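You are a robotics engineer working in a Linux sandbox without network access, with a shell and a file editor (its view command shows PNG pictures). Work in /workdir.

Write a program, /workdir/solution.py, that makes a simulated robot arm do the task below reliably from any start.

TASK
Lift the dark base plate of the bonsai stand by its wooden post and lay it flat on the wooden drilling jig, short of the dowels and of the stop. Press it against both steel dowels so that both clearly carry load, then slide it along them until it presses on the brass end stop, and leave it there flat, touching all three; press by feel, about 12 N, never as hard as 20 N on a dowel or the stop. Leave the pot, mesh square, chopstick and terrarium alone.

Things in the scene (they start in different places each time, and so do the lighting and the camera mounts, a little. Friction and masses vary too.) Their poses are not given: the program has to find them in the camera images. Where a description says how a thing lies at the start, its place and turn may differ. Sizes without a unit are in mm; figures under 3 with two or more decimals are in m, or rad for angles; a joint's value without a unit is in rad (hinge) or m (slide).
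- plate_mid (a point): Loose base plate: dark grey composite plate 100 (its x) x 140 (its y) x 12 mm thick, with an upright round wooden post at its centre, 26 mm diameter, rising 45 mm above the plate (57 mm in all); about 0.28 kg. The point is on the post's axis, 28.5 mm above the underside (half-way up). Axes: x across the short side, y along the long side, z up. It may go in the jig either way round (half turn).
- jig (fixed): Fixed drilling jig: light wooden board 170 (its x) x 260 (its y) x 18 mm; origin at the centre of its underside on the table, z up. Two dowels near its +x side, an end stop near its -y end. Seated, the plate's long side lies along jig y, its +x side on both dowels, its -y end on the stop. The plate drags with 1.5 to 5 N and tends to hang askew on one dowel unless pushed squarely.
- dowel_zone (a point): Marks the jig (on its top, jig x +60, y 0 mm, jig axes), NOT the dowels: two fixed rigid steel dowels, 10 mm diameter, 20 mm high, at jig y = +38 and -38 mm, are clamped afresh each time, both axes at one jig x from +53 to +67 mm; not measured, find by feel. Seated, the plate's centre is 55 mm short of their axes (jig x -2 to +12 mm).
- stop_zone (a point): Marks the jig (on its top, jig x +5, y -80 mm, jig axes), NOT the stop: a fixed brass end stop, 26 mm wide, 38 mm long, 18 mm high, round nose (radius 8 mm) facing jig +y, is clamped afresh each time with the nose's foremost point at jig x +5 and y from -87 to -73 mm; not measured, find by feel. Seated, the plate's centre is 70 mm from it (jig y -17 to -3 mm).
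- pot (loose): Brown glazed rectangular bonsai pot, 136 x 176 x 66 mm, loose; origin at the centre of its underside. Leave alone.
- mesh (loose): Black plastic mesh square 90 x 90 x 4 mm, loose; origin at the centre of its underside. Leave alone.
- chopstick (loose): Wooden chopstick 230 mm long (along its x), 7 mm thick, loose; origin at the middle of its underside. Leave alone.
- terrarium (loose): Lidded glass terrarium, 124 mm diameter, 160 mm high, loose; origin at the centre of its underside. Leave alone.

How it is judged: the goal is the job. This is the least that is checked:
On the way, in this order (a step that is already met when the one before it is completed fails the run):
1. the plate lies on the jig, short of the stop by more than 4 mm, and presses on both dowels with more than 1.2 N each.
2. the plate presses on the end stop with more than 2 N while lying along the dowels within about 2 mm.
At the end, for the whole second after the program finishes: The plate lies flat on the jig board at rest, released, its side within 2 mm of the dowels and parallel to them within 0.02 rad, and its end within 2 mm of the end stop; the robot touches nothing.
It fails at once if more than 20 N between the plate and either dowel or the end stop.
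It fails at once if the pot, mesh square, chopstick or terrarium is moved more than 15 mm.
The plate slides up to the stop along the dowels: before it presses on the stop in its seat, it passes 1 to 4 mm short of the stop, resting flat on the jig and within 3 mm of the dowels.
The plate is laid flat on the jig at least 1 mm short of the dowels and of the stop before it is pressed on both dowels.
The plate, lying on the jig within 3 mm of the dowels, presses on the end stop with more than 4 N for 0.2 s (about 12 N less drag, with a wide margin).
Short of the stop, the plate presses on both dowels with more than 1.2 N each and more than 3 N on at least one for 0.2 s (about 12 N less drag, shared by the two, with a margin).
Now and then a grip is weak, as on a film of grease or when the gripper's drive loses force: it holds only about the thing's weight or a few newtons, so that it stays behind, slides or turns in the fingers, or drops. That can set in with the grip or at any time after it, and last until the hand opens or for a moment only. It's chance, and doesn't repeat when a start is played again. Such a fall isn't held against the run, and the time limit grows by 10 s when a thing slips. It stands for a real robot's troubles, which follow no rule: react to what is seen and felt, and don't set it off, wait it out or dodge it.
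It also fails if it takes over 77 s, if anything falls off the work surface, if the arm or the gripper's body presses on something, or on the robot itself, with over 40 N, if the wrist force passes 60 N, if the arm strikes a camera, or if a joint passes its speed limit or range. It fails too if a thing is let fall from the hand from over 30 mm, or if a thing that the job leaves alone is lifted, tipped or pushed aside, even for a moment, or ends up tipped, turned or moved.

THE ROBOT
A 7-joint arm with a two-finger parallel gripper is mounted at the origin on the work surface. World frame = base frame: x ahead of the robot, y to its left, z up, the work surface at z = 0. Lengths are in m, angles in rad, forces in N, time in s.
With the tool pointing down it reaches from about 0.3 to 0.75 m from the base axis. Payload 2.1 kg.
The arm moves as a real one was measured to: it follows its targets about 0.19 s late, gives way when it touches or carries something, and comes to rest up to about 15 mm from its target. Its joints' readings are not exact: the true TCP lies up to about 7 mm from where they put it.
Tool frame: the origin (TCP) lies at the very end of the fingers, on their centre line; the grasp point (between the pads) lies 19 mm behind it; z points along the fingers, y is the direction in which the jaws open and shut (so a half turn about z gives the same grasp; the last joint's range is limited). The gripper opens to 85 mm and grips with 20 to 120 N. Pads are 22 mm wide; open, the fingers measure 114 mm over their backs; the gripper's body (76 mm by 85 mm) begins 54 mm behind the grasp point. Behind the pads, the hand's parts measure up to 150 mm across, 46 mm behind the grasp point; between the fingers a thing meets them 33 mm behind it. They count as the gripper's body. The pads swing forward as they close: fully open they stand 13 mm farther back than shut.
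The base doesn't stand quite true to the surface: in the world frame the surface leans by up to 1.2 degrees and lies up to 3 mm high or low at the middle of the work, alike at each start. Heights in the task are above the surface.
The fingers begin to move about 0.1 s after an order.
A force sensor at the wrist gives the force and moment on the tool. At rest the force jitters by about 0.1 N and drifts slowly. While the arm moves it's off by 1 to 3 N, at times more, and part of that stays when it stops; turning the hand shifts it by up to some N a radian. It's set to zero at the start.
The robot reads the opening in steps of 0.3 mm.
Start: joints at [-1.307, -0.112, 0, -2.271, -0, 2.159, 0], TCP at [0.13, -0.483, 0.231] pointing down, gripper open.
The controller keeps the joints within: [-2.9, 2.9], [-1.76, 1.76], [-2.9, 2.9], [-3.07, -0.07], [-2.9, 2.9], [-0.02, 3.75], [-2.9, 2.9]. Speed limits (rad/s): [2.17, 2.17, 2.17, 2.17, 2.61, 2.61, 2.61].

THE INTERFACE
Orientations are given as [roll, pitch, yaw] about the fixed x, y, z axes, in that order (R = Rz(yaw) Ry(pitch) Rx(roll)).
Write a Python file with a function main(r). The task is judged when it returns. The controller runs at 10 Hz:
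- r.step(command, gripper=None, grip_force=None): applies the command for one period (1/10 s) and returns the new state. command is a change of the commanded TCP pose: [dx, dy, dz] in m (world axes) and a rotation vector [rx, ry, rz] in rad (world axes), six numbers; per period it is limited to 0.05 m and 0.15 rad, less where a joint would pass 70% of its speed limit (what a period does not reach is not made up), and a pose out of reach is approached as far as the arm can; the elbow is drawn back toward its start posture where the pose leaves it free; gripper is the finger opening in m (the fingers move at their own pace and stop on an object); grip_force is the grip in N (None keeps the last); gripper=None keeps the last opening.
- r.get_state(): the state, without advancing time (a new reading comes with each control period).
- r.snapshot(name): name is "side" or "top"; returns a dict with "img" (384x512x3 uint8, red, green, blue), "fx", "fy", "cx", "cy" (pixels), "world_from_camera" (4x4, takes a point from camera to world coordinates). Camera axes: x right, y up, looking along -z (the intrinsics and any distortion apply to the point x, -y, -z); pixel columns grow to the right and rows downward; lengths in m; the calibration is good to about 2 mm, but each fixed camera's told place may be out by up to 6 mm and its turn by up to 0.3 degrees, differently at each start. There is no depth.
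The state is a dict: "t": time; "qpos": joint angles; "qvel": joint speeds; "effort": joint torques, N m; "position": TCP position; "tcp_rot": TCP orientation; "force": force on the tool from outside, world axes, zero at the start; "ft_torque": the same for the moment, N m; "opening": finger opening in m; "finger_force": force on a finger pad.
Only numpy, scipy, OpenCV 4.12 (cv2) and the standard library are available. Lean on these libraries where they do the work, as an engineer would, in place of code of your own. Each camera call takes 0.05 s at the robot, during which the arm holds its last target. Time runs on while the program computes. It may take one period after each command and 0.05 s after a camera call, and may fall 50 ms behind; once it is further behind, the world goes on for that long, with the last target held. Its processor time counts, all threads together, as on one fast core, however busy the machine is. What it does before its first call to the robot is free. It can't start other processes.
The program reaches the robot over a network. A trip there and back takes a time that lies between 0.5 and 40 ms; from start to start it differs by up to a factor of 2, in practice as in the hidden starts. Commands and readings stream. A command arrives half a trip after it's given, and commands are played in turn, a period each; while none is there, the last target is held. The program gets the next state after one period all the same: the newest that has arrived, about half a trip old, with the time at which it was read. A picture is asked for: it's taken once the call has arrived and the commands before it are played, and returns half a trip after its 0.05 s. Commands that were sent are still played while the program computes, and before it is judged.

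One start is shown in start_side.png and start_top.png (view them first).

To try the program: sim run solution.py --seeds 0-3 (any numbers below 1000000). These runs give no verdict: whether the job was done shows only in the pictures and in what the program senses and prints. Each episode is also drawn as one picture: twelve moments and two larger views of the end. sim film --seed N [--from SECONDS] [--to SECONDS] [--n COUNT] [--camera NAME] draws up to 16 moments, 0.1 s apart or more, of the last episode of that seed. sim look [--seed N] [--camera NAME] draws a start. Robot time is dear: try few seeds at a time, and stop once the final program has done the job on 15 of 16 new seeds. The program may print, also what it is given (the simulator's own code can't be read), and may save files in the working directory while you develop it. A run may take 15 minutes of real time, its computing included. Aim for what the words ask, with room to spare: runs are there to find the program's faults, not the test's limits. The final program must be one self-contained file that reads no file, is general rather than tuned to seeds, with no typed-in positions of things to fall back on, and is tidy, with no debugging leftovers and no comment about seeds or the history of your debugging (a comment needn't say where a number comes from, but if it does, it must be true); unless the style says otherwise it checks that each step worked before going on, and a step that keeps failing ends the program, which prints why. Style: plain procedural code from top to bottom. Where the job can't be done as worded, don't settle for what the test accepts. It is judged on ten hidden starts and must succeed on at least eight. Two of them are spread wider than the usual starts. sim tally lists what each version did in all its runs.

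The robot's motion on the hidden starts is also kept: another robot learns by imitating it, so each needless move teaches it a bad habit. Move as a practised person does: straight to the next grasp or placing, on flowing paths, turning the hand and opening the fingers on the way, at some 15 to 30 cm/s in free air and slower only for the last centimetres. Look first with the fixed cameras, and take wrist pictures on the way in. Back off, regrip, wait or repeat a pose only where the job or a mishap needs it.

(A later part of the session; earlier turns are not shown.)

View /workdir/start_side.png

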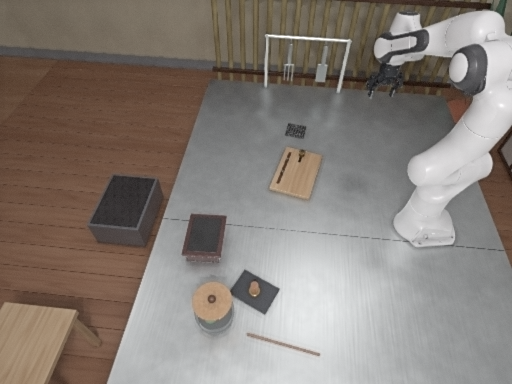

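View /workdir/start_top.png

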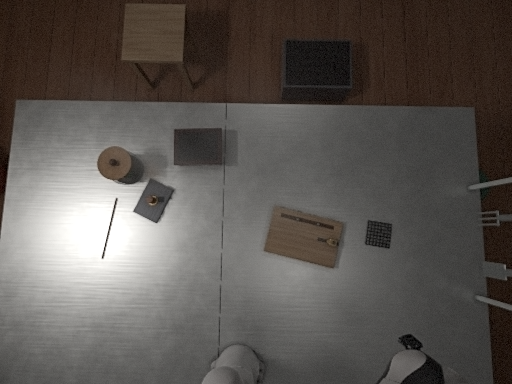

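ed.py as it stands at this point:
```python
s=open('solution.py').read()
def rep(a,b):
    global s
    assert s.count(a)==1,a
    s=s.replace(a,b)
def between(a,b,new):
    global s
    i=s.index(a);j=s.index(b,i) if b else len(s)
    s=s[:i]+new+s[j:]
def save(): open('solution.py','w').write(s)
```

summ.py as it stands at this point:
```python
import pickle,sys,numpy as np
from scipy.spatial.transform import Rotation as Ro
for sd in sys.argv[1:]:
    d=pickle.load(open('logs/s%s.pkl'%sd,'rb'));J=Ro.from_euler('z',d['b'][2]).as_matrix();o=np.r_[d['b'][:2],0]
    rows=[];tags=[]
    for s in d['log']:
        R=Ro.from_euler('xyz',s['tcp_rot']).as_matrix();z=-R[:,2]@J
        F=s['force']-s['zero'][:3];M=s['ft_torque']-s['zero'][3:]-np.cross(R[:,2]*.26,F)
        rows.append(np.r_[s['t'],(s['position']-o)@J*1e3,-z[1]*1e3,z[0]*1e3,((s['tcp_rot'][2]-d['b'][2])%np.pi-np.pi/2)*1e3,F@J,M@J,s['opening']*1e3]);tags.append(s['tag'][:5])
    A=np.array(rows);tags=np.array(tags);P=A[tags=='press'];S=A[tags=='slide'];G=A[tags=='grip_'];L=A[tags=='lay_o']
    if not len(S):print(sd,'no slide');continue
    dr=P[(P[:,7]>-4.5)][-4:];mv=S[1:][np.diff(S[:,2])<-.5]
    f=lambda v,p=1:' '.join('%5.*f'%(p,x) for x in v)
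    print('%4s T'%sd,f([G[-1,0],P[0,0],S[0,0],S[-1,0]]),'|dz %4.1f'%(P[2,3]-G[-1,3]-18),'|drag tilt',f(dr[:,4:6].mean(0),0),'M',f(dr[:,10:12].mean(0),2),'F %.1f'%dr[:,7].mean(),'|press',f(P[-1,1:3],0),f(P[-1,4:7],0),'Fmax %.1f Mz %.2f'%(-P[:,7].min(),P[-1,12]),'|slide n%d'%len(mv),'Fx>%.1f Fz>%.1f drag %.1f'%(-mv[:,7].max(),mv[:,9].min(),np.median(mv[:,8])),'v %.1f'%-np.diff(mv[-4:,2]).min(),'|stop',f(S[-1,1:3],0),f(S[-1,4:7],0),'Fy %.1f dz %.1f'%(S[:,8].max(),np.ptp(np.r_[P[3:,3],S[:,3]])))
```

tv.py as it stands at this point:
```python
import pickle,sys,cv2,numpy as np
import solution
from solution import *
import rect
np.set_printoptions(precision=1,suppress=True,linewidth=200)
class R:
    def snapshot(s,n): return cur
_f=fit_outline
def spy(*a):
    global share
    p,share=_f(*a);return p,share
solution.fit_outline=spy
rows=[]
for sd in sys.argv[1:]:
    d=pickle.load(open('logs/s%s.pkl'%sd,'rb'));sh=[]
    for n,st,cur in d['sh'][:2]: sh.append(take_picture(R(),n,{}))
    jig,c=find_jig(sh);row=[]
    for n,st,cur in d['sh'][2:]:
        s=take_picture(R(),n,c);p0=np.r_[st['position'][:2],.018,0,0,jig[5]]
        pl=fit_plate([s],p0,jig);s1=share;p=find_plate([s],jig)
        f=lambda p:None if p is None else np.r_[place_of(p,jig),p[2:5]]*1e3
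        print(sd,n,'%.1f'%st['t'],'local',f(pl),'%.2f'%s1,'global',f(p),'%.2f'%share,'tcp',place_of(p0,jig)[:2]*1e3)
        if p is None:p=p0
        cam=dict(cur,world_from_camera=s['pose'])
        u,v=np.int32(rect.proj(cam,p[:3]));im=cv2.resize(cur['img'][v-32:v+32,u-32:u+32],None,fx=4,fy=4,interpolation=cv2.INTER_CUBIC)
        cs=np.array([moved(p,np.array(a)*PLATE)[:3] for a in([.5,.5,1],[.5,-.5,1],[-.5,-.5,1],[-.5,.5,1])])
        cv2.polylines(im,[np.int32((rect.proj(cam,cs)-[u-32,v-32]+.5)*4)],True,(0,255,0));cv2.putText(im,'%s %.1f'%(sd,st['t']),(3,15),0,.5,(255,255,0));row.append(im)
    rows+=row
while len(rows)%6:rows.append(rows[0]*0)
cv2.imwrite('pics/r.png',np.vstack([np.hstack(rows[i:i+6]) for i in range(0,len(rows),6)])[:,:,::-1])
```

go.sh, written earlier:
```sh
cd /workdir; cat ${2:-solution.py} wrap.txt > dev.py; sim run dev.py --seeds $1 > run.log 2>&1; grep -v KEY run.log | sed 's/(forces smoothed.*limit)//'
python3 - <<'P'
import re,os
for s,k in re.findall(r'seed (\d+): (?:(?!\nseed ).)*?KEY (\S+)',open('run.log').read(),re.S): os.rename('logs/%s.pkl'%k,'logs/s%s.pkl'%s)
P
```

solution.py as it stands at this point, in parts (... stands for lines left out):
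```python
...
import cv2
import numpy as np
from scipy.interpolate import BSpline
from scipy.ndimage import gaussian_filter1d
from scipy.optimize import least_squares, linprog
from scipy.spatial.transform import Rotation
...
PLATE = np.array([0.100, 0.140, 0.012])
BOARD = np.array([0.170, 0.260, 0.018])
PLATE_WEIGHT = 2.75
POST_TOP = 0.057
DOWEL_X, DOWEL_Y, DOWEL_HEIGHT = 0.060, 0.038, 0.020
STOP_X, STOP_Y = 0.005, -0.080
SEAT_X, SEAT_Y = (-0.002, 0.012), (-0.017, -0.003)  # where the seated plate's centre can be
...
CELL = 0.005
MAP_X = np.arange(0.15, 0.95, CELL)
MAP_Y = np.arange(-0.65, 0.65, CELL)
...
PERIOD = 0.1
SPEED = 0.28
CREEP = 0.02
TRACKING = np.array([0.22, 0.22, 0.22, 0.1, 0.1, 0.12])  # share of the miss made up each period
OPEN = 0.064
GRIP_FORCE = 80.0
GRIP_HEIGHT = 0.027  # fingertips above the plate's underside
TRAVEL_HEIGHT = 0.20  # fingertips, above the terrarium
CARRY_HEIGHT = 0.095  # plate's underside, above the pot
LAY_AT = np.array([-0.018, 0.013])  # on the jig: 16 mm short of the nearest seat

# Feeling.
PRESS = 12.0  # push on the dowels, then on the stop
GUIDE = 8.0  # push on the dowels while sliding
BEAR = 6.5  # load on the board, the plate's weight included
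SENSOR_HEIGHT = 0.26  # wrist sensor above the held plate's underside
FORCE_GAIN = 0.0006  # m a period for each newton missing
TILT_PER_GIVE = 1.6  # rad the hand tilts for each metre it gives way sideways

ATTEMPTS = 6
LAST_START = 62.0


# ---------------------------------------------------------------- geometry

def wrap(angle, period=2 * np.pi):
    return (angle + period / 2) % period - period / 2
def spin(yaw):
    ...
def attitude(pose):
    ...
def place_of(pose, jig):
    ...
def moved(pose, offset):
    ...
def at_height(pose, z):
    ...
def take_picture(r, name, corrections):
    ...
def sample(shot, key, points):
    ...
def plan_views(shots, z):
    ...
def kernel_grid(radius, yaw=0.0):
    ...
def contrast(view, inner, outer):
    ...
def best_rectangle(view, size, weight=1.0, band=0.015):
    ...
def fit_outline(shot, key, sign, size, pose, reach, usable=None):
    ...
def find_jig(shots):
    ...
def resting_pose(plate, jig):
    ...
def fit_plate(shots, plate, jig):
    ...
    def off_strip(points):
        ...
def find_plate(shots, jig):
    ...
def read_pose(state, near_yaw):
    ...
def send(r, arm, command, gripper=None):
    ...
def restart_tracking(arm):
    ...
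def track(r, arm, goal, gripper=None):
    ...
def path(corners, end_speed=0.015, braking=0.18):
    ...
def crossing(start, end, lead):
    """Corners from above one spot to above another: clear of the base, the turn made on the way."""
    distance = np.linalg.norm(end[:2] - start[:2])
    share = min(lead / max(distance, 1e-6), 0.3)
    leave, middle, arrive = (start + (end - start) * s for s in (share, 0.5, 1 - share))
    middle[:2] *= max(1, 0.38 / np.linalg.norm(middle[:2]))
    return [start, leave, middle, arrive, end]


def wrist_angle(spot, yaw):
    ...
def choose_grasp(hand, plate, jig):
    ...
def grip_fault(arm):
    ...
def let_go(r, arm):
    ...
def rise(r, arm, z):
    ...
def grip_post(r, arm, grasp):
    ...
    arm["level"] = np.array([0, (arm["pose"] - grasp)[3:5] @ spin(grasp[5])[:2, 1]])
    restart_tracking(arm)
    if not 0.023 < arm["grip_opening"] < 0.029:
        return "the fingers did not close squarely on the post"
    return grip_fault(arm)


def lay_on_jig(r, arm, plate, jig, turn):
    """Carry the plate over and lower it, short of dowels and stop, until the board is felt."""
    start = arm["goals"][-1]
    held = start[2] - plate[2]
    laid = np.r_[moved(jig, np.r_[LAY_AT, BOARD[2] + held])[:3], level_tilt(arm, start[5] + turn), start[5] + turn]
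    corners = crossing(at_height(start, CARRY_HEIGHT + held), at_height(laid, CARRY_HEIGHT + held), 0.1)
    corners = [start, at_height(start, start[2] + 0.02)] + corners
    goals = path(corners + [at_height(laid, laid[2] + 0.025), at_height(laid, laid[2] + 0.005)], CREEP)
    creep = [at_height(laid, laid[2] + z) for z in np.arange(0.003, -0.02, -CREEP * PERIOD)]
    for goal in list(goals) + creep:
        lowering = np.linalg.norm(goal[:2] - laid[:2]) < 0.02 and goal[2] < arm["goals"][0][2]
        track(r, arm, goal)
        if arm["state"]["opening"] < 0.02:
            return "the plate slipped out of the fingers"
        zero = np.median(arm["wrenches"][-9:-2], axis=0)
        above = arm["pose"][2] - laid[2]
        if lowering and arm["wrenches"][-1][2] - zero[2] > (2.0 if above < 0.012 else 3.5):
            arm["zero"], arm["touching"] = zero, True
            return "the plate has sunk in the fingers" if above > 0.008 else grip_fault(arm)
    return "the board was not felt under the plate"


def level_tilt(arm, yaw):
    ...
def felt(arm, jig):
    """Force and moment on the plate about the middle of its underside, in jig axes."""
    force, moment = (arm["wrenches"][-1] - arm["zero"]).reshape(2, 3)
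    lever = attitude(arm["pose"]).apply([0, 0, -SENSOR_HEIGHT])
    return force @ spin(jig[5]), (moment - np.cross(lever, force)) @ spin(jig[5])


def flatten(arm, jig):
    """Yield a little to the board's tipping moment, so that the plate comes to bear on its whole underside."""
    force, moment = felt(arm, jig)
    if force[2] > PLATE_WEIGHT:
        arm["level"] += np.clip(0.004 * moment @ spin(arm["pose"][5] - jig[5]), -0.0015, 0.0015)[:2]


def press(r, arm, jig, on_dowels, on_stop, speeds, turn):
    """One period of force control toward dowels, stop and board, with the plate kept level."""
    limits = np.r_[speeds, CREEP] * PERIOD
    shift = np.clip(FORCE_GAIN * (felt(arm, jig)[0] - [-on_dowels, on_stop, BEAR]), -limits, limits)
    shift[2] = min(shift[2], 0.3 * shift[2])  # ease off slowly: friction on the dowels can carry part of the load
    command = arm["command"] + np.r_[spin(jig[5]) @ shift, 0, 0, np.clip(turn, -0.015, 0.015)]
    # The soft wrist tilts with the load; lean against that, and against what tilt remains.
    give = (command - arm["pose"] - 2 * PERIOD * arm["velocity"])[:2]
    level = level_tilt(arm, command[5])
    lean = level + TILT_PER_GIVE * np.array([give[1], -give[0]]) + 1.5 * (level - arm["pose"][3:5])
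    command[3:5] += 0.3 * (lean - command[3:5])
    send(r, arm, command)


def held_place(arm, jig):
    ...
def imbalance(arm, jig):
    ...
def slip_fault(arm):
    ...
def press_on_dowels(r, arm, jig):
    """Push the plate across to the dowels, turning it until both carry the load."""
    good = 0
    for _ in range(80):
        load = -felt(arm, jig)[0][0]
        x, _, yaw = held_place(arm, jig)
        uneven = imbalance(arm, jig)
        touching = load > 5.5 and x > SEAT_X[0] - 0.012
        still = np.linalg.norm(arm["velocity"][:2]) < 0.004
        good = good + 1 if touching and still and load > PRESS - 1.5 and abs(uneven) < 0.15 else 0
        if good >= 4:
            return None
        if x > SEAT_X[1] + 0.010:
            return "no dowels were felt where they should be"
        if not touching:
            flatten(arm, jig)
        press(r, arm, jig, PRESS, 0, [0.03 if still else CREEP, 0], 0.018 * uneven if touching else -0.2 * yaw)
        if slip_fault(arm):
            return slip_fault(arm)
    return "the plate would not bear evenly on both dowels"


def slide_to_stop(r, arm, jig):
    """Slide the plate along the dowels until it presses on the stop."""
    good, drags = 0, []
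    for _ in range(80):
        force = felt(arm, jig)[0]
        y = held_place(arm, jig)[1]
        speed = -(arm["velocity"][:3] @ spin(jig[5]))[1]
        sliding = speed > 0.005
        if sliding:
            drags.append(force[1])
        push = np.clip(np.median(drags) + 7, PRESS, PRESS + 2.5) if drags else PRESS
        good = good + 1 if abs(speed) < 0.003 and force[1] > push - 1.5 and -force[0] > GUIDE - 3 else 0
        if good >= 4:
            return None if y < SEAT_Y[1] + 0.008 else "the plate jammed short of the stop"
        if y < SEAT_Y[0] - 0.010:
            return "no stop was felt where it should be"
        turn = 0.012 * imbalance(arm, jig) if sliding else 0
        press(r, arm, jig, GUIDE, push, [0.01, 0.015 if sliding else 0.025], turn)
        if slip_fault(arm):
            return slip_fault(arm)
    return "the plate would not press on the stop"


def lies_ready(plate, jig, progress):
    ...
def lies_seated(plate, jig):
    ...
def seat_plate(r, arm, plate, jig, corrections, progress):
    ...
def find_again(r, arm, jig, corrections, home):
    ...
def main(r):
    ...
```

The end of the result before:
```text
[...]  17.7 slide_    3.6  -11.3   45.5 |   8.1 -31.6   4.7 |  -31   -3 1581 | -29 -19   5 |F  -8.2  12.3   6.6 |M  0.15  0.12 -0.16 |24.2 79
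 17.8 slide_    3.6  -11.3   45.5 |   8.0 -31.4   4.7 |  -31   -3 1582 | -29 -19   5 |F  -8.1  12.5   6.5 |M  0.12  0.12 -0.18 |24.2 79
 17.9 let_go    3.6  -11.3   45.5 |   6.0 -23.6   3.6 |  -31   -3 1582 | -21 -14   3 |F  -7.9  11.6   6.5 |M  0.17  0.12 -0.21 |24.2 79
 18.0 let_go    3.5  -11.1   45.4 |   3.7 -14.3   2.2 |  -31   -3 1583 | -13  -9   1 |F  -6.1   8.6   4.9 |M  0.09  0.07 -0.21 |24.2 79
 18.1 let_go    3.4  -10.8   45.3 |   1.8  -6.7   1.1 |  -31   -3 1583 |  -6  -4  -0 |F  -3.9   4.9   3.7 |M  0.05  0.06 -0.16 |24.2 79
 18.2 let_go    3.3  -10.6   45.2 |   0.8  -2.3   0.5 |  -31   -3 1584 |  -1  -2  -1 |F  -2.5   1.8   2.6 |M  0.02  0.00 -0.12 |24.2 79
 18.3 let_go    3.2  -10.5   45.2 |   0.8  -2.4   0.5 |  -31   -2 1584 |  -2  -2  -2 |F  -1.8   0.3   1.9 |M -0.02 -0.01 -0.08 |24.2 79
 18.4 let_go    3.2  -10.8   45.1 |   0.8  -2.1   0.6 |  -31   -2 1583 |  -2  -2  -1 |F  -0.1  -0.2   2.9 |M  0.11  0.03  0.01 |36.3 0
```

```bash
cd /workdir; python3 - <<'E'
from ed import *
rep("LAY_AT = np.array([-0.018, 0.013])  # on the jig: 16 mm short of the nearest seat","LAY_AT = np.array([-0.017, 0.011])  # on the jig: some 15 mm short of the nearest seat each way")
between("def press(","    command = arm[\"command\"] + np.r_[spin(jig[5]) @ shift",'''def press(r, arm, jig, on_dowels, on_stop, speeds, turn):
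    """One period of force control toward dowels, stop and board, with the plate kept level."""
    force = felt(arm, jig)[0]
    # At rest, friction on the dowels carries part of the downward load, so more of it is allowed.
    bear = np.clip(force[2], BEAR, 2 * BEAR) if is_still(arm) else BEAR
    limits = np.r_[speeds, CREEP / 2] * PERIOD
    shift = np.clip(FORCE_GAIN * (force - [-on_dowels, on_stop, bear]), -limits, limits)
''')
rep("def flatten(",'''def is_still(arm):
    return np.linalg.norm(arm["velocity"][:2]) < 0.004


def flatten(''')
rep('''        still = np.linalg.norm(arm["velocity"][:2]) < 0.004
''','''        still = is_still(arm)
''')
rep('''        speed = -(arm["velocity"][:3] @ spin(jig[5]))[1]
        sliding = speed > 0.005
        if sliding:
            drags.append(force[1])
''','''        sliding = not is_still(arm)
        if sliding:
            drags.append(force[1])
            flatten(arm, jig)
''')
rep("if abs(speed) < 0.003 and force[1]","if not sliding and force[1]")
rep('''            return "the plate slipped out of the fingers"
''','''            return "the plate slipped out of the fingers"
        if grip_fault(arm) and np.linalg.norm(goal[:2] - start[:2]) < 0.005:
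            return put_back(r, arm, start)
''')
rep("def lay_on_jig(",'''def put_back(r, arm, start):
    """Break off a lift whose grip is failing, and lower the plate to where it lay."""
    fault = grip_fault(arm)
    for goal in list(path([arm["goals"][-1], start], braking=0.5)) + [start] * 2:
        if arm["state"]["opening"] < 0.02:
            return fault
        track(r, arm, goal)
    arm["touching"] = True
    return fault


def lay_on_jig(''')
save()
s=open('summ.py').read()
s=s.replace("'v %.1f'%","'cop',f(mv[-5:,10:12].mean(0)/mv[-5:,9].mean()*1e3,0),'v %.1f'%");open('summ.py','w').write(s)
E
cp wrap.txt wrap0.txt
python3 - <<'E'
s=open('/workdir/wrap.txt').read()
s=s.replace("            st=r.step(c,g,f);","""            fr=sys._getframe(1);arm=fr.f_locals['arm'];names=[]
            while fr: names.append(fr.f_code.co_name);jig=fr.f_locals.get('jig') if 'jig' in fr.f_locals else locals().get('jig');fr=fr.f_back
            if 'n' not in J and 'b' in J:
                jg=np.r_[J['b'][:2],0,0,0,J['b'][2]];x,y,_=place_of(arm['pose'],jg)
                if COND: J['n']=0;print('inject at',arm['state']['t'],x,y)
            if 'n' in J and J['n']<=LEN:
                g=g if g else (0.034 if J['n']<LEN else 0.0);J['n']+=1
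            st=r.step(c,g,f);""")
open('/workdir/wrap_inj.txt','w').write(s)
E
inj(){ sed "s/COND/$2/; s/LEN/$3/g" wrap_inj.txt > wrap.txt; bash go.sh $1; cp wrap0.txt wrap.txt; }
inj 11 "'lay_on_jig' in names and y<0.19" 3
inj 12 "'slide_to_stop' in names and y<0.004" 5
inj 13 "'lay_on_jig' in names and y<0.10" 3
python3 summ.py 11 12 13; python3 tv.py 11 12 13
```

View /workdir/pics/r.png

```text
seed 11: ran (21.26 s, 0.33 s of it while the program computed)
  peaks : {'wrist_N': 18.68, 'joint_speed': 0.53}
  printed:
    inject at 7.4333 -0.03782889525692606 0.17795851815058084
    Attempt 1 failed at 8.0 s: the plate slipped out of the fingers.
    Done: the plate lies against both dowels and the stop.
seed 11 drawn, picture: /workdir/pics/film_40_11.png
1 run
seed 12: ran (21.78 s, 0.31 s of it while the program computed)
  peaks : {'wrist_N': 15.89, 'joint_speed': 0.45}
  printed:
    inject at 12.275 0.006173091532044655 0.0026107435336215736
    Attempt 1 failed at 12.5 s: the post slipped in the fingers.
    Done: the plate lies against both dowels and the stop.
seed 12 drawn, picture: /workdir/pics/film_41_12.png
1 run
seed 13: ran (19.65 s, 0.33 s of it while the program computed)
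  peaks : {'wrist_N': 14.55, 'joint_speed': 0.4}
  printed:
    inject at 6.425 -0.09810469036339023 0.09472769458237694
    Attempt 1 failed at 6.8 s: the plate has sunk in the fingers.
    Done: the plate lies against both dowels and the stop.
seed 13 drawn, picture: /workdir/pics/film_42_13.png
1 run
  11 T  11.3  13.7  15.5  18.3 |dz -15.4 |drag tilt    -6    -8 M -0.17  0.50 F -1.8 |press     3    10    -6     8     1 Fmax 12.9 Mz -0.03 |slide n15 Fx>4.3 Fz>4.0 drag 4.1 cop    11     5 v 1.5 |stop     2   -13   -15     7     3 Fy 12.1 dz 0.7
  12 T  14.8   9.2  11.5  18.8 |dz -18.1 |drag tilt    -9     1 M -0.02 -0.09 F -0.3 |press     6     2    -8    -1    -5 Fmax 12.5 Mz -0.04 |slide n12 Fx>6.7 Fz>6.3 drag 2.7 cop     7   -14 v 1.4 |stop     6    -7   -14    -1    -9 Fy 12.9 dz 0.9
  13 T  10.1  12.4  14.1  16.7 |dz -17.5 |drag tilt    -1    -8 M -0.05  0.26 F -1.3 |press     1    11    -0     9    -1 Fmax 10.8 Mz -0.20 |slide n7 Fx>6.1 Fz>6.4 drag 2.7 cop     5    -2 v 1.9 |stop     0    -2    -4     7    -7 Fy 11.2 dz 0.9
11 side 8.6 local None 0.00 global [ -29.8  146.5 -289.5   14.5 -171.3   49. ] 0.88 tcp [-20.   13.2]
11 side 13.6 local [-21.7  16.2   2.3  18.    0.    0. ] 0.75 global [-21.7  16.5   4.4  18.    0.    0. ] 0.74 tcp [-16.8  12.5]
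11 side 19.9 local [ 0.2 -8.2  2.1 18.   0.   0. ] 0.75 global [ 0.2 -8.1  3.  18.   0.   0. ] 0.73 tcp [  7.7 -12. ]
12 side 9.1 local [-16.4  11.6  11.5  18.    0.    0. ] 0.76 global [-16.4  11.8  11.1  18.    0.    0. ] 0.74 tcp [-13.1  10.3]
12 side 13.2 local [ 2.3  0.6 -9.  18.   0.   0. ] 0.73 global [ 2.3  0.6 -8.7 18.   0.   0. ] 0.73 tcp [ 6.9 -0. ]
12 side 14.8 local [ 0.4  0.8 -4.  18.   0.   0. ] 0.72 global [ 0.3  0.6 -6.3 18.   0.   0. ] 0.72 tcp [3.  0.1]
12 side 20.5 local [ 2.3 -4.1 -2.7 18.   0.   0. ] 0.71 global [ 2.3 -4.1 -3.1 18.   0.   0. ] 0.75 tcp [10.4 -6.7]
13 side 7.8 local None 0.27 global [-59.3  58.9 -93.3  18.    0.    0. ] 0.75 tcp [-28.6  31.9]
13 side 12.3 local [-15.3   8.9  11.7  18.    0.    0. ] 0.73 global [-15.3   8.9  12.3  18.    0.    0. ] 0.73 tcp [-13.3  11.3]
13 side 18.4 local [-0.9 -2.5 -5.9 18.   0.   0. ] 0.75 global [-0.8 -2.6 -5.9 18.   0.   0. ] 0.75 tcp [ 4.2 -2. ]
```

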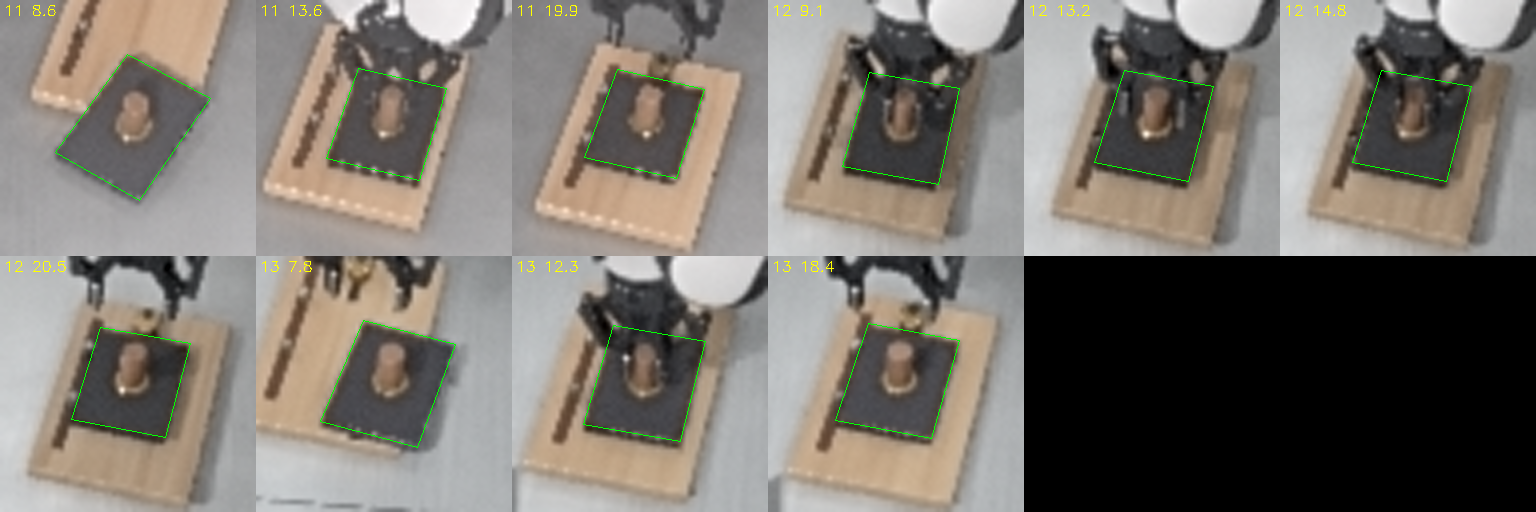

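```bash
cd /workdir; python3 - <<'E'
from ed import *
rep('''        if lowering and arm["wrenches"][-1][2] - zero[2] > (2.0 if above < 0.012 else 3.5):
''','''        support = arm["wrenches"][-1][2] - zero[2]
        if lowering and above < POST_TOP - GRIP_HEIGHT and support > (2.0 if above < 0.012 else 3.5):
''')
rep('''    middle[:2] *= max(1, 0.38 / np.linalg.norm(middle[:2]))
''','''    least = min(0.38, np.linalg.norm(start[:2]), np.linalg.norm(end[:2]))
    middle[:2] *= max(1, least / np.linalg.norm(middle[:2]))
''')
rep('''    corners = crossing(at_height(start, CARRY_HEIGHT + held), at_height(laid, CARRY_HEIGHT + held), 0.1)
''','''    height = held + (CARRY_HEIGHT if np.linalg.norm(laid[:2] - start[:2]) > 0.08 else HOP_HEIGHT)
    corners = crossing(at_height(start, height), at_height(laid, height), 0.1)
''')
rep("LAY_AT =","HOP_HEIGHT = 0.06  # plate's underside, above the dowels\nLAY_AT =")
rep("LAST_START = 62.0","LAST_START = 62.0  # s; an attempt begun later would not finish in time")
save()
E
cat solution.py
```

```text
"""Lay the base plate on the drilling jig and seat it by feel on the dowels and the end stop.

A pose is [x, y, z, tilt about x, tilt about y, yaw] in the world frame; the hand's
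pose has zero tilt when it points straight down. A place is [x, y, yaw] on the jig.
"""
import cv2
import numpy as np
from scipy.interpolate import BSpline
from scipy.ndimage import gaussian_filter1d
from scipy.optimize import least_squares, linprog
from scipy.spatial.transform import Rotation

# The things (m, N).
PLATE = np.array([0.100, 0.140, 0.012])
BOARD = np.array([0.170, 0.260, 0.018])
PLATE_WEIGHT = 2.75
POST_TOP = 0.057
DOWEL_X, DOWEL_Y, DOWEL_HEIGHT = 0.060, 0.038, 0.020
STOP_X, STOP_Y = 0.005, -0.080
SEAT_X, SEAT_Y = (-0.002, 0.012), (-0.017, -0.003)  # where the seated plate's centre can be

# Looking: the grid of the plan views.
CELL = 0.005
MAP_X = np.arange(0.15, 0.95, CELL)
MAP_Y = np.arange(-0.65, 0.65, CELL)

# Moving.
PERIOD = 0.1
SPEED = 0.28
CREEP = 0.02
TRACKING = np.array([0.22, 0.22, 0.22, 0.1, 0.1, 0.12])  # share of the miss made up each period
OPEN = 0.064
GRIP_FORCE = 80.0
GRIP_HEIGHT = 0.027  # fingertips above the plate's underside
TRAVEL_HEIGHT = 0.20  # fingertips, above the terrarium
CARRY_HEIGHT = 0.095  # plate's underside, above the pot
HOP_HEIGHT = 0.06  # plate's underside, above the dowels
LAY_AT = np.array([-0.017, 0.011])  # on the jig: some 15 mm short of the nearest seat each way

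# Feeling.
PRESS = 12.0  # push on the dowels, then on the stop
GUIDE = 8.0  # push on the dowels while sliding
BEAR = 6.5  # load on the board, the plate's weight included
SENSOR_HEIGHT = 0.26  # wrist sensor above the held plate's underside
FORCE_GAIN = 0.0006  # m a period for each newton missing
TILT_PER_GIVE = 1.6  # rad the hand tilts for each metre it gives way sideways

ATTEMPTS = 6
LAST_START = 62.0  # s; an attempt begun later would not finish in time


# ---------------------------------------------------------------- geometry

def wrap(angle, period=2 * np.pi):
    return (angle + period / 2) % period - period / 2


def spin(yaw):
    return Rotation.from_euler("z", yaw).as_matrix()


def attitude(pose):
    return Rotation.from_rotvec([pose[3], pose[4], 0]) * Rotation.from_euler("z", pose[5])


def place_of(pose, jig):
    x, y, _ = (pose[:3] - jig[:3]) @ spin(jig[5])
    return np.array([x, y, wrap(pose[5] - jig[5], np.pi)])


def moved(pose, offset):
    """The pose shifted along its own axes."""
    return np.r_[pose[:3] + attitude(pose).apply(offset), pose[3:]]


def at_height(pose, z):
    return np.r_[pose[:2], z, pose[3:]]


# ---------------------------------------------------------------- looking

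def take_picture(r, name, corrections):
    """A picture as two maps, brightness and woodiness, with its corrected camera pose."""
    shot = r.snapshot(name)
    img = shot["img"].astype(np.float32)
    return dict(shot, name=name, light=np.sqrt(img.sum(axis=2) + 30), wood=img[..., 0] - img[..., 2],
                pose=corrections.get(name, np.eye(4)) @ shot["world_from_camera"])


def sample(shot, key, points):
    """A map's values where a grid of world points appears."""
    q = ((points - shot["pose"][:3, 3]) @ shot["pose"][:3, :3]).astype(np.float32)
    u = float(shot["cx"]) - float(shot["fx"]) * q[..., 0] / q[..., 2]
    v = float(shot["cy"]) + float(shot["fy"]) * q[..., 1] / q[..., 2]
    return cv2.remap(shot[key], u, v, cv2.INTER_LINEAR, borderMode=cv2.BORDER_REPLICATE)


def plan_views(shots, z):
    """Log brightness and relative woodiness of the plane at height z, averaged over the cameras."""
    x, y = np.meshgrid(MAP_X, MAP_Y, indexing="ij")
    grid = np.dstack([x, y, np.full_like(x, z)])
    light = np.array([sample(shot, "light", grid) for shot in shots]) ** 2
    wood = np.array([sample(shot, "wood", grid) for shot in shots]) / light
    return np.log(light).mean(axis=0), np.clip(wood, -0.05, 0.15).mean(axis=0)


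def kernel_grid(radius, yaw=0.0):
    steps = np.arange(-round(radius / CELL), round(radius / CELL) + 1) * CELL
    return np.dstack(np.meshgrid(steps, steps, indexing="ij")) @ spin(yaw)[:2, :2]


def contrast(view, inner, outer):
    return cv2.filter2D(view, -1, (inner / inner.sum() - outer / outer.sum()).astype(np.float32))


def best_rectangle(view, size, weight=1.0, band=0.015):
    """The flat pose at which a rectangle stands out most from its surroundings."""
    yaws = np.arange(0, np.pi, np.pi / 30)
    scores = []
    for yaw in yaws:
        grid = kernel_grid(np.hypot(*size[:2]) / 2 + 1.5 * band, yaw)
        outside = np.max(abs(grid) - size[:2] / 2, axis=2)
        inner, outer = (np.clip((band / 2 - abs(outside + side * band / 2)) / CELL + 0.5, 0, 1) for side in (1, -1))
        scores.append(contrast(view, inner, outer) * weight)
    k, i, j = np.unravel_index(np.argmax(scores), np.shape(scores))
    return np.array([MAP_X[i], MAP_Y[j], 0, 0, 0, yaws[k]])


def fit_outline(shot, key, sign, size, pose, reach, usable=None):
    """Fit a slab's x, y and yaw to its outline; also the share of the outline that agrees.

    The map `key` times `sign` rises outward across the outline; `usable` picks the points to use.
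    """
    points, normals = [], []
    for normal in np.array([[1, 0, 0], [-1, 0, 0], [0, 1, 0], [0, -1, 0]]):
        along = abs(normal[[1, 0, 2]])
        half = along @ size / 2 - 0.008
        for s in np.linspace(-half, half, int(half / 0.002)):
            points.append(normal * size / 2 + s * along)
            normals.append(normal)
    points, normals = np.array(points), np.array(normals)
    if usable:
        keep = usable(pose[:3] + attitude(pose).apply(points))
        points, normals = points[keep], normals[keep]
    # A face turned to the camera ends at its lower edge, any other at its upper edge.
    eye = attitude(pose).inv().apply(shot["pose"][:3, 3] - pose[:3])
    points[:, 2] = np.where(np.sum(normals * (eye - points), axis=1) > 0, 0, size[2])

    for span in (reach, 0.006):
        turn = attitude(pose).as_matrix()
        outline, outward = points @ turn.T, normals @ turn.T
        steps = np.arange(-span - 0.005, span + 0.0051, 0.0005)
        profiles = sample(shot, key, pose[:3] + outline[:, None] + steps[:, None] * outward[:, None])
        rise = gaussian_filter1d(sign * profiles, 3, axis=1, order=1)[:, 10:-10]
        peak, strength = rise.argmax(axis=1), rise.max(axis=1)
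        seen = (peak > 0) & (peak < rise.shape[1] - 1) & (strength > max(0.1, 0.3 * np.median(strength)))
        gaps = steps[10:-10][peak][seen]
        effect = np.c_[outward[:, :2], np.cross(outline, outward)[:, 2]][seen]
        if len(gaps) < 15:
            return pose, 0.0
        fit = least_squares(lambda q: effect @ q - gaps, np.zeros(3), jac=lambda q: effect.copy(),
                            loss="cauchy", f_scale=0.001, x_scale=[0.01, 0.01, 0.15])
        pose = pose + np.r_[fit.x[:2], 0, 0, 0, fit.x[2]]
    return pose, np.sum(abs(fit.fun) < 0.002) / len(points)


def find_jig(shots):
    """The jig's pose, and a correction for each camera that makes them agree on it."""
    rough = best_rectangle(plan_views(shots, BOARD[2] / 2)[1], BOARD)
    fits = [fit_outline(shot, "wood", -1, BOARD, rough, 0.018) for shot in shots]
    if min(share for _, share in fits) < 0.3:
        return None, {}
    jig = np.mean([pose for pose, _ in fits], axis=0)
    corrections = {}
    for shot, (pose, _) in zip(shots, fits):
        correction = np.eye(4)
        correction[:3, :3] = spin(jig[5] - pose[5])
        correction[:3, 3] = jig[:3] - correction[:3, :3] @ pose[:3]
        corrections[shot["name"]] = correction
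        shot["pose"] = correction @ shot["pose"]
    # The dowels stand in a dark strip, which marks the jig's +x side.
    x, y = np.meshgrid(DOWEL_X + np.linspace(-0.012, 0.012, 9), np.linspace(-0.09, 0.09, 30))
    strip = np.dstack([x, y, np.full_like(x, BOARD[2])])
    light = [sum(sample(shot, "light", jig[:3] + strip @ spin(yaw).T).mean() for shot in shots)
             for yaw in (jig[5], jig[5] + np.pi)]
    jig[5] = wrap(jig[5] + np.pi * np.argmin(light))
    return jig, corrections


def resting_pose(plate, jig):
    """The plate's height and tilt where it lies: as low as table, board, dowels and stop allow."""
    x, y = np.meshgrid(np.linspace(-0.5, 0.5, 21) * PLATE[0], np.linspace(-0.5, 0.5, 29) * PLATE[1])
    under = np.c_[x.ravel(), y.ravel(), np.zeros(x.size)] @ spin(plate[5]).T
    on_jig = ((under + plate[:3] - jig[:3]) @ spin(jig[5]))[:, :2]
    ground = BOARD[2] * np.all(abs(on_jig) < BOARD[:2] / 2 - 0.003, axis=1)
    for top in ([DOWEL_X + 0.012, DOWEL_Y], [DOWEL_X + 0.012, -DOWEL_Y], [STOP_X, STOP_Y - 0.025]):
        ground[np.linalg.norm(on_jig - top, axis=1) < 0.004] = BOARD[2] + DOWEL_HEIGHT
    if np.ptp(ground) == 0:
        return np.r_[plate[:2], ground[0], 0, 0, plate[5]]
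    plane = linprog([1, 0, 0], A_ub=-np.c_[np.ones(len(under)), under[:, 1], -under[:, 0]], b_ub=-ground,
                    bounds=[(0, None), (-0.5, 0.5), (-0.5, 0.5)]).x
    return np.r_[plate[:2], plane, plate[5]]


def fit_plate(shots, plate, jig):
    """The lying plate's pose from a rough one, or None if too little of its outline shows there."""
    def off_strip(points):
        x, y, _ = ((points - jig[:3]) @ spin(jig[5])).T
        return (abs(x - DOWEL_X) > 0.02) | (abs(y) > 0.1)

    sight = np.mean([shot["pose"][:3, 3] for shot in shots], axis=0) - plate[:3]
    for reach in (0.016, 0.012, 0.008):
        rest = resting_pose(plate, jig)
        rest[:2] += sight[:2] / sight[2] * (rest[2] - plate[2])  # keep its place in the picture
        poses, shares = zip(*(fit_outline(shot, "light", 1, PLATE, rest, reach, off_strip) for shot in shots))
        plate = np.average(poses, axis=0, weights=np.array(shares) ** 4 + 1e-9)
    return plate if max(shares) > 0.35 else None


def find_plate(shots, jig):
    """Search for a dark rectangle with wood at its centre."""
    distance = np.linalg.norm(kernel_grid(0.045), axis=2)
    post = contrast(plan_views(shots, 0.025)[1], distance < 0.018, (distance > 0.03) & (distance < 0.045))
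    rough = best_rectangle(-plan_views(shots, PLATE[2])[0], PLATE, np.clip(post, 0, 0.1))
    return fit_plate(shots, rough, jig)


# ---------------------------------------------------------------- moving

def read_pose(state, near_yaw):
    up = -Rotation.from_euler("xyz", state["tcp_rot"]).as_matrix()[:, 2]
    return np.r_[state["position"], -up[1], up[0], near_yaw + wrap(state["tcp_rot"][2] - near_yaw)]


def send(r, arm, command, gripper=None):
    """Command a pose for one period and take the new readings."""
    turn = (attitude(command) * attitude(arm["command"]).inv()).as_rotvec()
    state = r.step(np.r_[command[:3] - arm["command"][:3], turn], gripper, GRIP_FORCE)
    pose = read_pose(state, command[5])
    arm.update(state=state, command=command, velocity=(pose - arm["pose"]) / PERIOD, pose=pose)
    arm["wrenches"].append(np.r_[state["force"], state["ft_torque"]])


def restart_tracking(arm):
    arm["goals"], arm["miss"] = [arm["pose"]] * 2, np.zeros(6)


def track(r, arm, goal, gripper=None):
    """Step toward a goal. The arm runs two periods late; what it misses beyond that is integrated."""
    send(r, arm, arm["command"] + goal - arm["goals"][-1] + arm["miss"] * TRACKING, gripper)
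    arm["miss"] = arm["goals"][-2] - arm["pose"]
    arm["goals"] = [arm["goals"][-1], goal]


def path(corners, end_speed=0.015, braking=0.18):
    """Poses, one per period, along the polygon through `corners` with its corners rounded."""
    n = len(corners)
    degree = min(2, n - 1)
    knots = np.r_[[0] * degree, np.linspace(0, 1, n - degree + 1), [1] * degree]
    poses = BSpline(knots, np.array(corners), degree)(np.linspace(0, 1, 400))
    steps = np.diff(poses, axis=0)
    lengths = np.maximum(np.linalg.norm(steps[:, :3], axis=1), 0.3 * np.linalg.norm(steps[:, 3:], axis=1)) + 1e-9
    done = np.cumsum(lengths) - lengths / 2
    speeds = np.minimum(np.sqrt(done), np.sqrt(end_speed ** 2 + 2 * braking * (lengths.sum() - done)))
    times = np.r_[0, np.cumsum(lengths / np.minimum(speeds, SPEED))]
    ticks = np.linspace(0, times[-1], int(times[-1] / PERIOD) + 2)[1:]
    return np.array([np.interp(ticks, times, column) for column in poses.T]).T


def crossing(start, end, lead):
    """Corners from above one spot to above another: clear of the base, the turn made on the way."""
    distance = np.linalg.norm(end[:2] - start[:2])
    share = min(lead / max(distance, 1e-6), 0.3)
    leave, middle, arrive = (start + (end - start) * s for s in (share, 0.5, 1 - share))
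    least = min(0.38, np.linalg.norm(start[:2]), np.linalg.norm(end[:2]))
    middle[:2] *= max(1, least / np.linalg.norm(middle[:2]))
    return [start, leave, middle, arrive, end]


def wrist_angle(spot, yaw):
    """Roughly the last joint's angle with the hand over a spot."""
    return np.arctan2(spot[1], spot[0]) - yaw


def choose_grasp(hand, plate, jig):
    """The hand's pose on the post, jaws across the plate's short side, and the turn that squares the plate."""
    grasp = moved(plate, [0, 0, GRIP_HEIGHT])
    turn = wrap(jig[5] - plate[5], np.pi)
    yaws = wrap(plate[5] + np.pi / 2, np.pi) + np.pi * np.arange(-2, 3)
    wrist = np.maximum(abs(wrist_angle(plate, yaws)), abs(wrist_angle(jig, yaws + turn)))
    grasp[5] = yaws[np.argmin(abs(yaws - hand[5]) + 100 * np.maximum(wrist - 2.6, 0))]
    return grasp, turn


def grip_fault(arm):
    """What is wrong with the grip on the post, if anything."""
    if abs(arm["state"]["opening"] - arm["grip_opening"]) > 0.0015:
        return "the post slipped in the fingers"
    if arm["state"]["finger_force"] < GRIP_FORCE / 3:
        return "the grip lost its force"
    return None


def let_go(r, arm):
    """Take any load off the soft arm so that it does not spring, then open the fingers."""
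    if arm["touching"]:
        loaded, relaxed = arm["command"], arm["pose"]
        for share in (0.25, 0.55, 0.8, 0.95):
            send(r, arm, loaded + share * (relaxed - loaded))
    for _ in range(10):
        send(r, arm, arm["command"], OPEN)
        if arm["state"]["opening"] > 0.045:
            break
    arm["touching"] = False
    restart_tracking(arm)


def rise(r, arm, z):
    """Go straight up to a height with the fingers open."""
    start = arm["goals"][-1]
    for goal in path([start, at_height(start, max(z, start[2]))], braking=0.5):
        track(r, arm, goal, OPEN)


# ---------------------------------------------------------------- the steps; each returns a fault or None

def grip_post(r, arm, grasp):
    start = arm["goals"][-1]
    offset = (grasp[:3] - start[:3]) @ spin(start[5])
    if abs(offset[0]) < 0.05 and abs(offset[1]) < 0.012 and abs(offset[2]) < POST_TOP - GRIP_HEIGHT:
        corners = [start, grasp]  # the post is already in line with the open jaws
    else:
        far = np.linalg.norm(offset[:2]) > 0.15
        height = TRAVEL_HEIGHT if far else grasp[2] + 0.08
        corners = crossing(at_height(start, max(start[2], height)), at_height(grasp, height), 0.15)
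        corners = [start] + corners + [moved(grasp, [0, 0, 0.04]), grasp]
    for goal in path(corners):
        track(r, arm, goal, OPEN)
        if np.linalg.norm(arm["wrenches"][-1][:3] - np.median(arm["wrenches"][-10:], axis=0)[:3]) > 10:
            arm["touching"] = True
            return "the hand met something on its way to the post"
    for _ in range(8):
        track(r, arm, grasp)
        if np.all(abs(arm["pose"] - grasp)[:3] < [0.003, 0.003, 0.006]):
            break
    track(r, arm, grasp, 0.0)
    track(r, arm, grasp)
    arm["zero"] = np.mean(arm["wrenches"][-3:], axis=0) - [0, 0, PLATE_WEIGHT, 0, 0, 0]
    for _ in range(12):
        before = arm["state"]["opening"]
        send(r, arm, arm["command"])
        if arm["state"]["opening"] < 0.04 and abs(arm["state"]["opening"] - before) < 0.0005:
            break
    arm["grip_opening"] = arm["state"]["opening"]
    # The pads square the post to the hand, except about the jaws' own axis.
    arm["level"] = np.array([0, (arm["pose"] - grasp)[3:5] @ spin(grasp[5])[:2, 1]])
    restart_tracking(arm)
    if not 0.023 < arm["grip_opening"] < 0.029:
        return "the fingers did not close squarely on the post"
    return grip_fault(arm)


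def put_back(r, arm, start):
    """Break off a lift whose grip is failing, and lower the plate to where it lay."""
    fault = grip_fault(arm)
    for goal in list(path([arm["goals"][-1], start], braking=0.5)) + [start] * 2:
        if arm["state"]["opening"] < 0.02:
            return fault
        track(r, arm, goal)
    arm["touching"] = True
    return fault


def lay_on_jig(r, arm, plate, jig, turn):
    """Carry the plate over and lower it, short of dowels and stop, until the board is felt."""
    start = arm["goals"][-1]
    held = start[2] - plate[2]
    laid = np.r_[moved(jig, np.r_[LAY_AT, BOARD[2] + held])[:3], level_tilt(arm, start[5] + turn), start[5] + turn]
    height = held + (CARRY_HEIGHT if np.linalg.norm(laid[:2] - start[:2]) > 0.08 else HOP_HEIGHT)
    corners = crossing(at_height(start, height), at_height(laid, height), 0.1)
    corners = [start, at_height(start, start[2] + 0.02)] + corners
    goals = path(corners + [at_height(laid, laid[2] + 0.025), at_height(laid, laid[2] + 0.005)], CREEP)
    creep = [at_height(laid, laid[2] + z) for z in np.arange(0.003, -0.02, -CREEP * PERIOD)]
    for goal in list(goals) + creep:
        lowering = np.linalg.norm(goal[:2] - laid[:2]) < 0.02 and goal[2] < arm["goals"][0][2]
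        track(r, arm, goal)
        if arm["state"]["opening"] < 0.02:
            return "the plate slipped out of the fingers"
        if grip_fault(arm) and np.linalg.norm(goal[:2] - start[:2]) < 0.005:
            return put_back(r, arm, start)
        zero = np.median(arm["wrenches"][-9:-2], axis=0)
        above = arm["pose"][2] - laid[2]
        support = arm["wrenches"][-1][2] - zero[2]
        if lowering and above < POST_TOP - GRIP_HEIGHT and support > (2.0 if above < 0.012 else 3.5):
            arm["zero"], arm["touching"] = zero, True
            return "the plate has sunk in the fingers" if above > 0.008 else grip_fault(arm)
    return "the board was not felt under the plate"


def level_tilt(arm, yaw):
    """The hand's tilt at which the held plate is level."""
    return spin(yaw)[:2, :2] @ arm["level"]


def felt(arm, jig):
    """Force and moment on the plate about the middle of its underside, in jig axes."""
    force, moment = (arm["wrenches"][-1] - arm["zero"]).reshape(2, 3)
    lever = attitude(arm["pose"]).apply([0, 0, -SENSOR_HEIGHT])
    return force @ spin(jig[5]), (moment - np.cross(lever, force)) @ spin(jig[5])


def is_still(arm):
    return np.linalg.norm(arm["velocity"][:2]) < 0.004


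def flatten(arm, jig):
    """Yield a little to the board's tipping moment, so that the plate comes to bear on its whole underside."""
    force, moment = felt(arm, jig)
    if force[2] > PLATE_WEIGHT:
        arm["level"] += np.clip(0.004 * moment @ spin(arm["pose"][5] - jig[5]), -0.0015, 0.0015)[:2]


def press(r, arm, jig, on_dowels, on_stop, speeds, turn):
    """One period of force control toward dowels, stop and board, with the plate kept level."""
    force = felt(arm, jig)[0]
    # At rest, friction on the dowels carries part of the downward load, so more of it is allowed.
    bear = np.clip(force[2], BEAR, 2 * BEAR) if is_still(arm) else BEAR
    limits = np.r_[speeds, CREEP / 2] * PERIOD
    shift = np.clip(FORCE_GAIN * (force - [-on_dowels, on_stop, bear]), -limits, limits)
    command = arm["command"] + np.r_[spin(jig[5]) @ shift, 0, 0, np.clip(turn, -0.015, 0.015)]
    # The soft wrist tilts with the load; lean against that, and against what tilt remains.
    give = (command - arm["pose"] - 2 * PERIOD * arm["velocity"])[:2]
    level = level_tilt(arm, command[5])
    lean = level + TILT_PER_GIVE * np.array([give[1], -give[0]]) + 1.5 * (level - arm["pose"][3:5])
    command[3:5] += 0.3 * (lean - command[3:5])
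    send(r, arm, command)


def held_place(arm, jig):
    return place_of(arm["pose"] + arm["hold"], jig)


def imbalance(arm, jig):
    """Moment on the plate about the point midway between the dowels; zero when they share the load."""
    force, moment = felt(arm, jig)
    return moment[2] - held_place(arm, jig)[1] * force[0] - PLATE[0] / 4 * force[1]


def slip_fault(arm):
    if arm["pose"][2] + arm["hold"][2] < BOARD[2] - 0.004:
        return "the fingers slid down the post"
    return grip_fault(arm)


def press_on_dowels(r, arm, jig):
    """Push the plate across to the dowels, turning it until both carry the load."""
    good = 0
    for _ in range(80):
        load = -felt(arm, jig)[0][0]
        x, _, yaw = held_place(arm, jig)
        uneven = imbalance(arm, jig)
        touching = load > 5.5 and x > SEAT_X[0] - 0.012
        still = is_still(arm)
        good = good + 1 if touching and still and load > PRESS - 1.5 and abs(uneven) < 0.15 else 0
        if good >= 4:
            return None
        if x > SEAT_X[1] + 0.010:
            return "no dowels were felt where they should be"
        if not touching:
            flatten(arm, jig)
        press(r, arm, jig, PRESS, 0, [0.03 if still else CREEP, 0], 0.018 * uneven if touching else -0.2 * yaw)
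        if slip_fault(arm):
            return slip_fault(arm)
    return "the plate would not bear evenly on both dowels"


def slide_to_stop(r, arm, jig):
    """Slide the plate along the dowels until it presses on the stop."""
    good, drags = 0, []
    for _ in range(80):
        force = felt(arm, jig)[0]
        y = held_place(arm, jig)[1]
        sliding = not is_still(arm)
        if sliding:
            drags.append(force[1])
            flatten(arm, jig)
        push = np.clip(np.median(drags) + 7, PRESS, PRESS + 2.5) if drags else PRESS
        good = good + 1 if not sliding and force[1] > push - 1.5 and -force[0] > GUIDE - 3 else 0
        if good >= 4:
            return None if y < SEAT_Y[1] + 0.008 else "the plate jammed short of the stop"
        if y < SEAT_Y[0] - 0.010:
            return "no stop was felt where it should be"
        turn = 0.012 * imbalance(arm, jig) if sliding else 0
        press(r, arm, jig, GUIDE, push, [0.01, 0.015 if sliding else 0.025], turn)
        if slip_fault(arm):
            return slip_fault(arm)
    return "the plate would not press on the stop"


def lies_ready(plate, jig, progress):
    """Whether the plate lies flat on the board at a place from which pressing and sliding can go on."""
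    x, y, yaw = place_of(plate, jig)
    most_x = SEAT_X[1] + 0.005 if "laid" in progress else SEAT_X[0] - 0.004
    least_y = SEAT_Y[0] - 0.008 if "pressed" in progress else SEAT_Y[1] + 0.007
    return (abs(plate[2] - BOARD[2]) < 0.001 and abs(yaw) < 0.2
            and -0.04 < x < most_x and least_y < y < DOWEL_Y - 0.012)


def lies_seated(plate, jig):
    x, y, yaw = place_of(plate, jig)
    return abs(x - np.mean(SEAT_X)) < 0.013 and abs(y - np.mean(SEAT_Y)) < 0.015 and abs(yaw) < 0.06


def seat_plate(r, arm, plate, jig, corrections, progress):
    """One attempt, from the plate lying at `plate` to its lying seated with the hand clear."""
    grasp, turn = choose_grasp(arm["pose"], plate, jig)
    ready = lies_ready(plate, jig, progress)
    fault = grip_post(r, arm, grasp)
    if not fault and not ready:
        progress.clear()
        fault = lay_on_jig(r, arm, plate, jig, turn)
    if fault:
        return fault

    arm["touching"] = True
    expected = np.r_[arm["pose"][:2], BOARD[2], 0, 0, plate[5] + arm["pose"][5] - grasp[5]]
    plate = fit_plate([take_picture(r, "side", corrections)], expected, jig)
    if plate is None or not lies_ready(plate, jig, progress):
        return "the plate is not seen lying short of the dowels and the stop"
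    if abs(plate[5] - expected[5]) < 0.06:
        plate[5] = expected[5]  # the half-hidden outline shows only a large turn in the fingers
    arm["hold"] = plate - arm["pose"]
    progress.add("laid")

    fault = press_on_dowels(r, arm, jig)
    if fault:
        return fault
    progress.add("pressed")
    fault = slide_to_stop(r, arm, jig)
    if fault:
        return fault

    expected = arm["pose"] + arm["hold"]
    let_go(r, arm)
    rise(r, arm, BOARD[2] + 0.12)
    plate = fit_plate([take_picture(r, "side", corrections)], expected, jig)
    if plate is None or not lies_seated(plate, jig):
        return "the released plate is not seen in its seat"
    return None


def find_again(r, arm, jig, corrections, home):
    """Look for the plate after a mishap; if the arm hides it, draw back and use both cameras."""
    plate = find_plate([take_picture(r, "side", corrections)], jig)
    if plate is None:
        start = arm["goals"][-1]
        aside = np.r_[home[:5], start[5] + wrist_angle(home, start[5]) - wrist_angle(start, start[5])]
        for goal in path([start] + crossing(at_height(start, TRAVEL_HEIGHT), aside, 0.1), braking=0.5):
            track(r, arm, goal)
        plate = find_plate([take_picture(r, name, corrections) for name in ("top", "side")], jig)
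    return plate


def main(r):
    shots = [take_picture(r, name, {}) for name in ("top", "side")]
    jig, corrections = find_jig(shots)
    if jig is None:
        print("Stopped: the jig was not found in the pictures.")
        return
    plate = find_plate(shots, jig)

    state = r.get_state()
    home = read_pose(state, 0.0)
    arm = dict(state=state, pose=home, command=home, wrenches=[], touching=False)
    restart_tracking(arm)
    progress = set()
    for attempt in range(1, ATTEMPTS + 1):
        if plate is None:
            print("Stopped: the plate was not found in the pictures.")
            return
        fault = seat_plate(r, arm, plate, jig, corrections, progress)
        if fault is None:
            print("Done: the plate lies against both dowels and the stop.")
            return
        print(f"Attempt {attempt} failed at {arm['state']['t']:.1f} s: {fault}.")
        let_go(r, arm)
        if attempt == ATTEMPTS or arm["state"]["t"] > LAST_START:
            break
        plate = find_again(r, arm, jig, corrections, home)
    rise(r, arm, TRAVEL_HEIGHT)
    print(f"Stopped: out of attempts or time; last, {fault}.")
```

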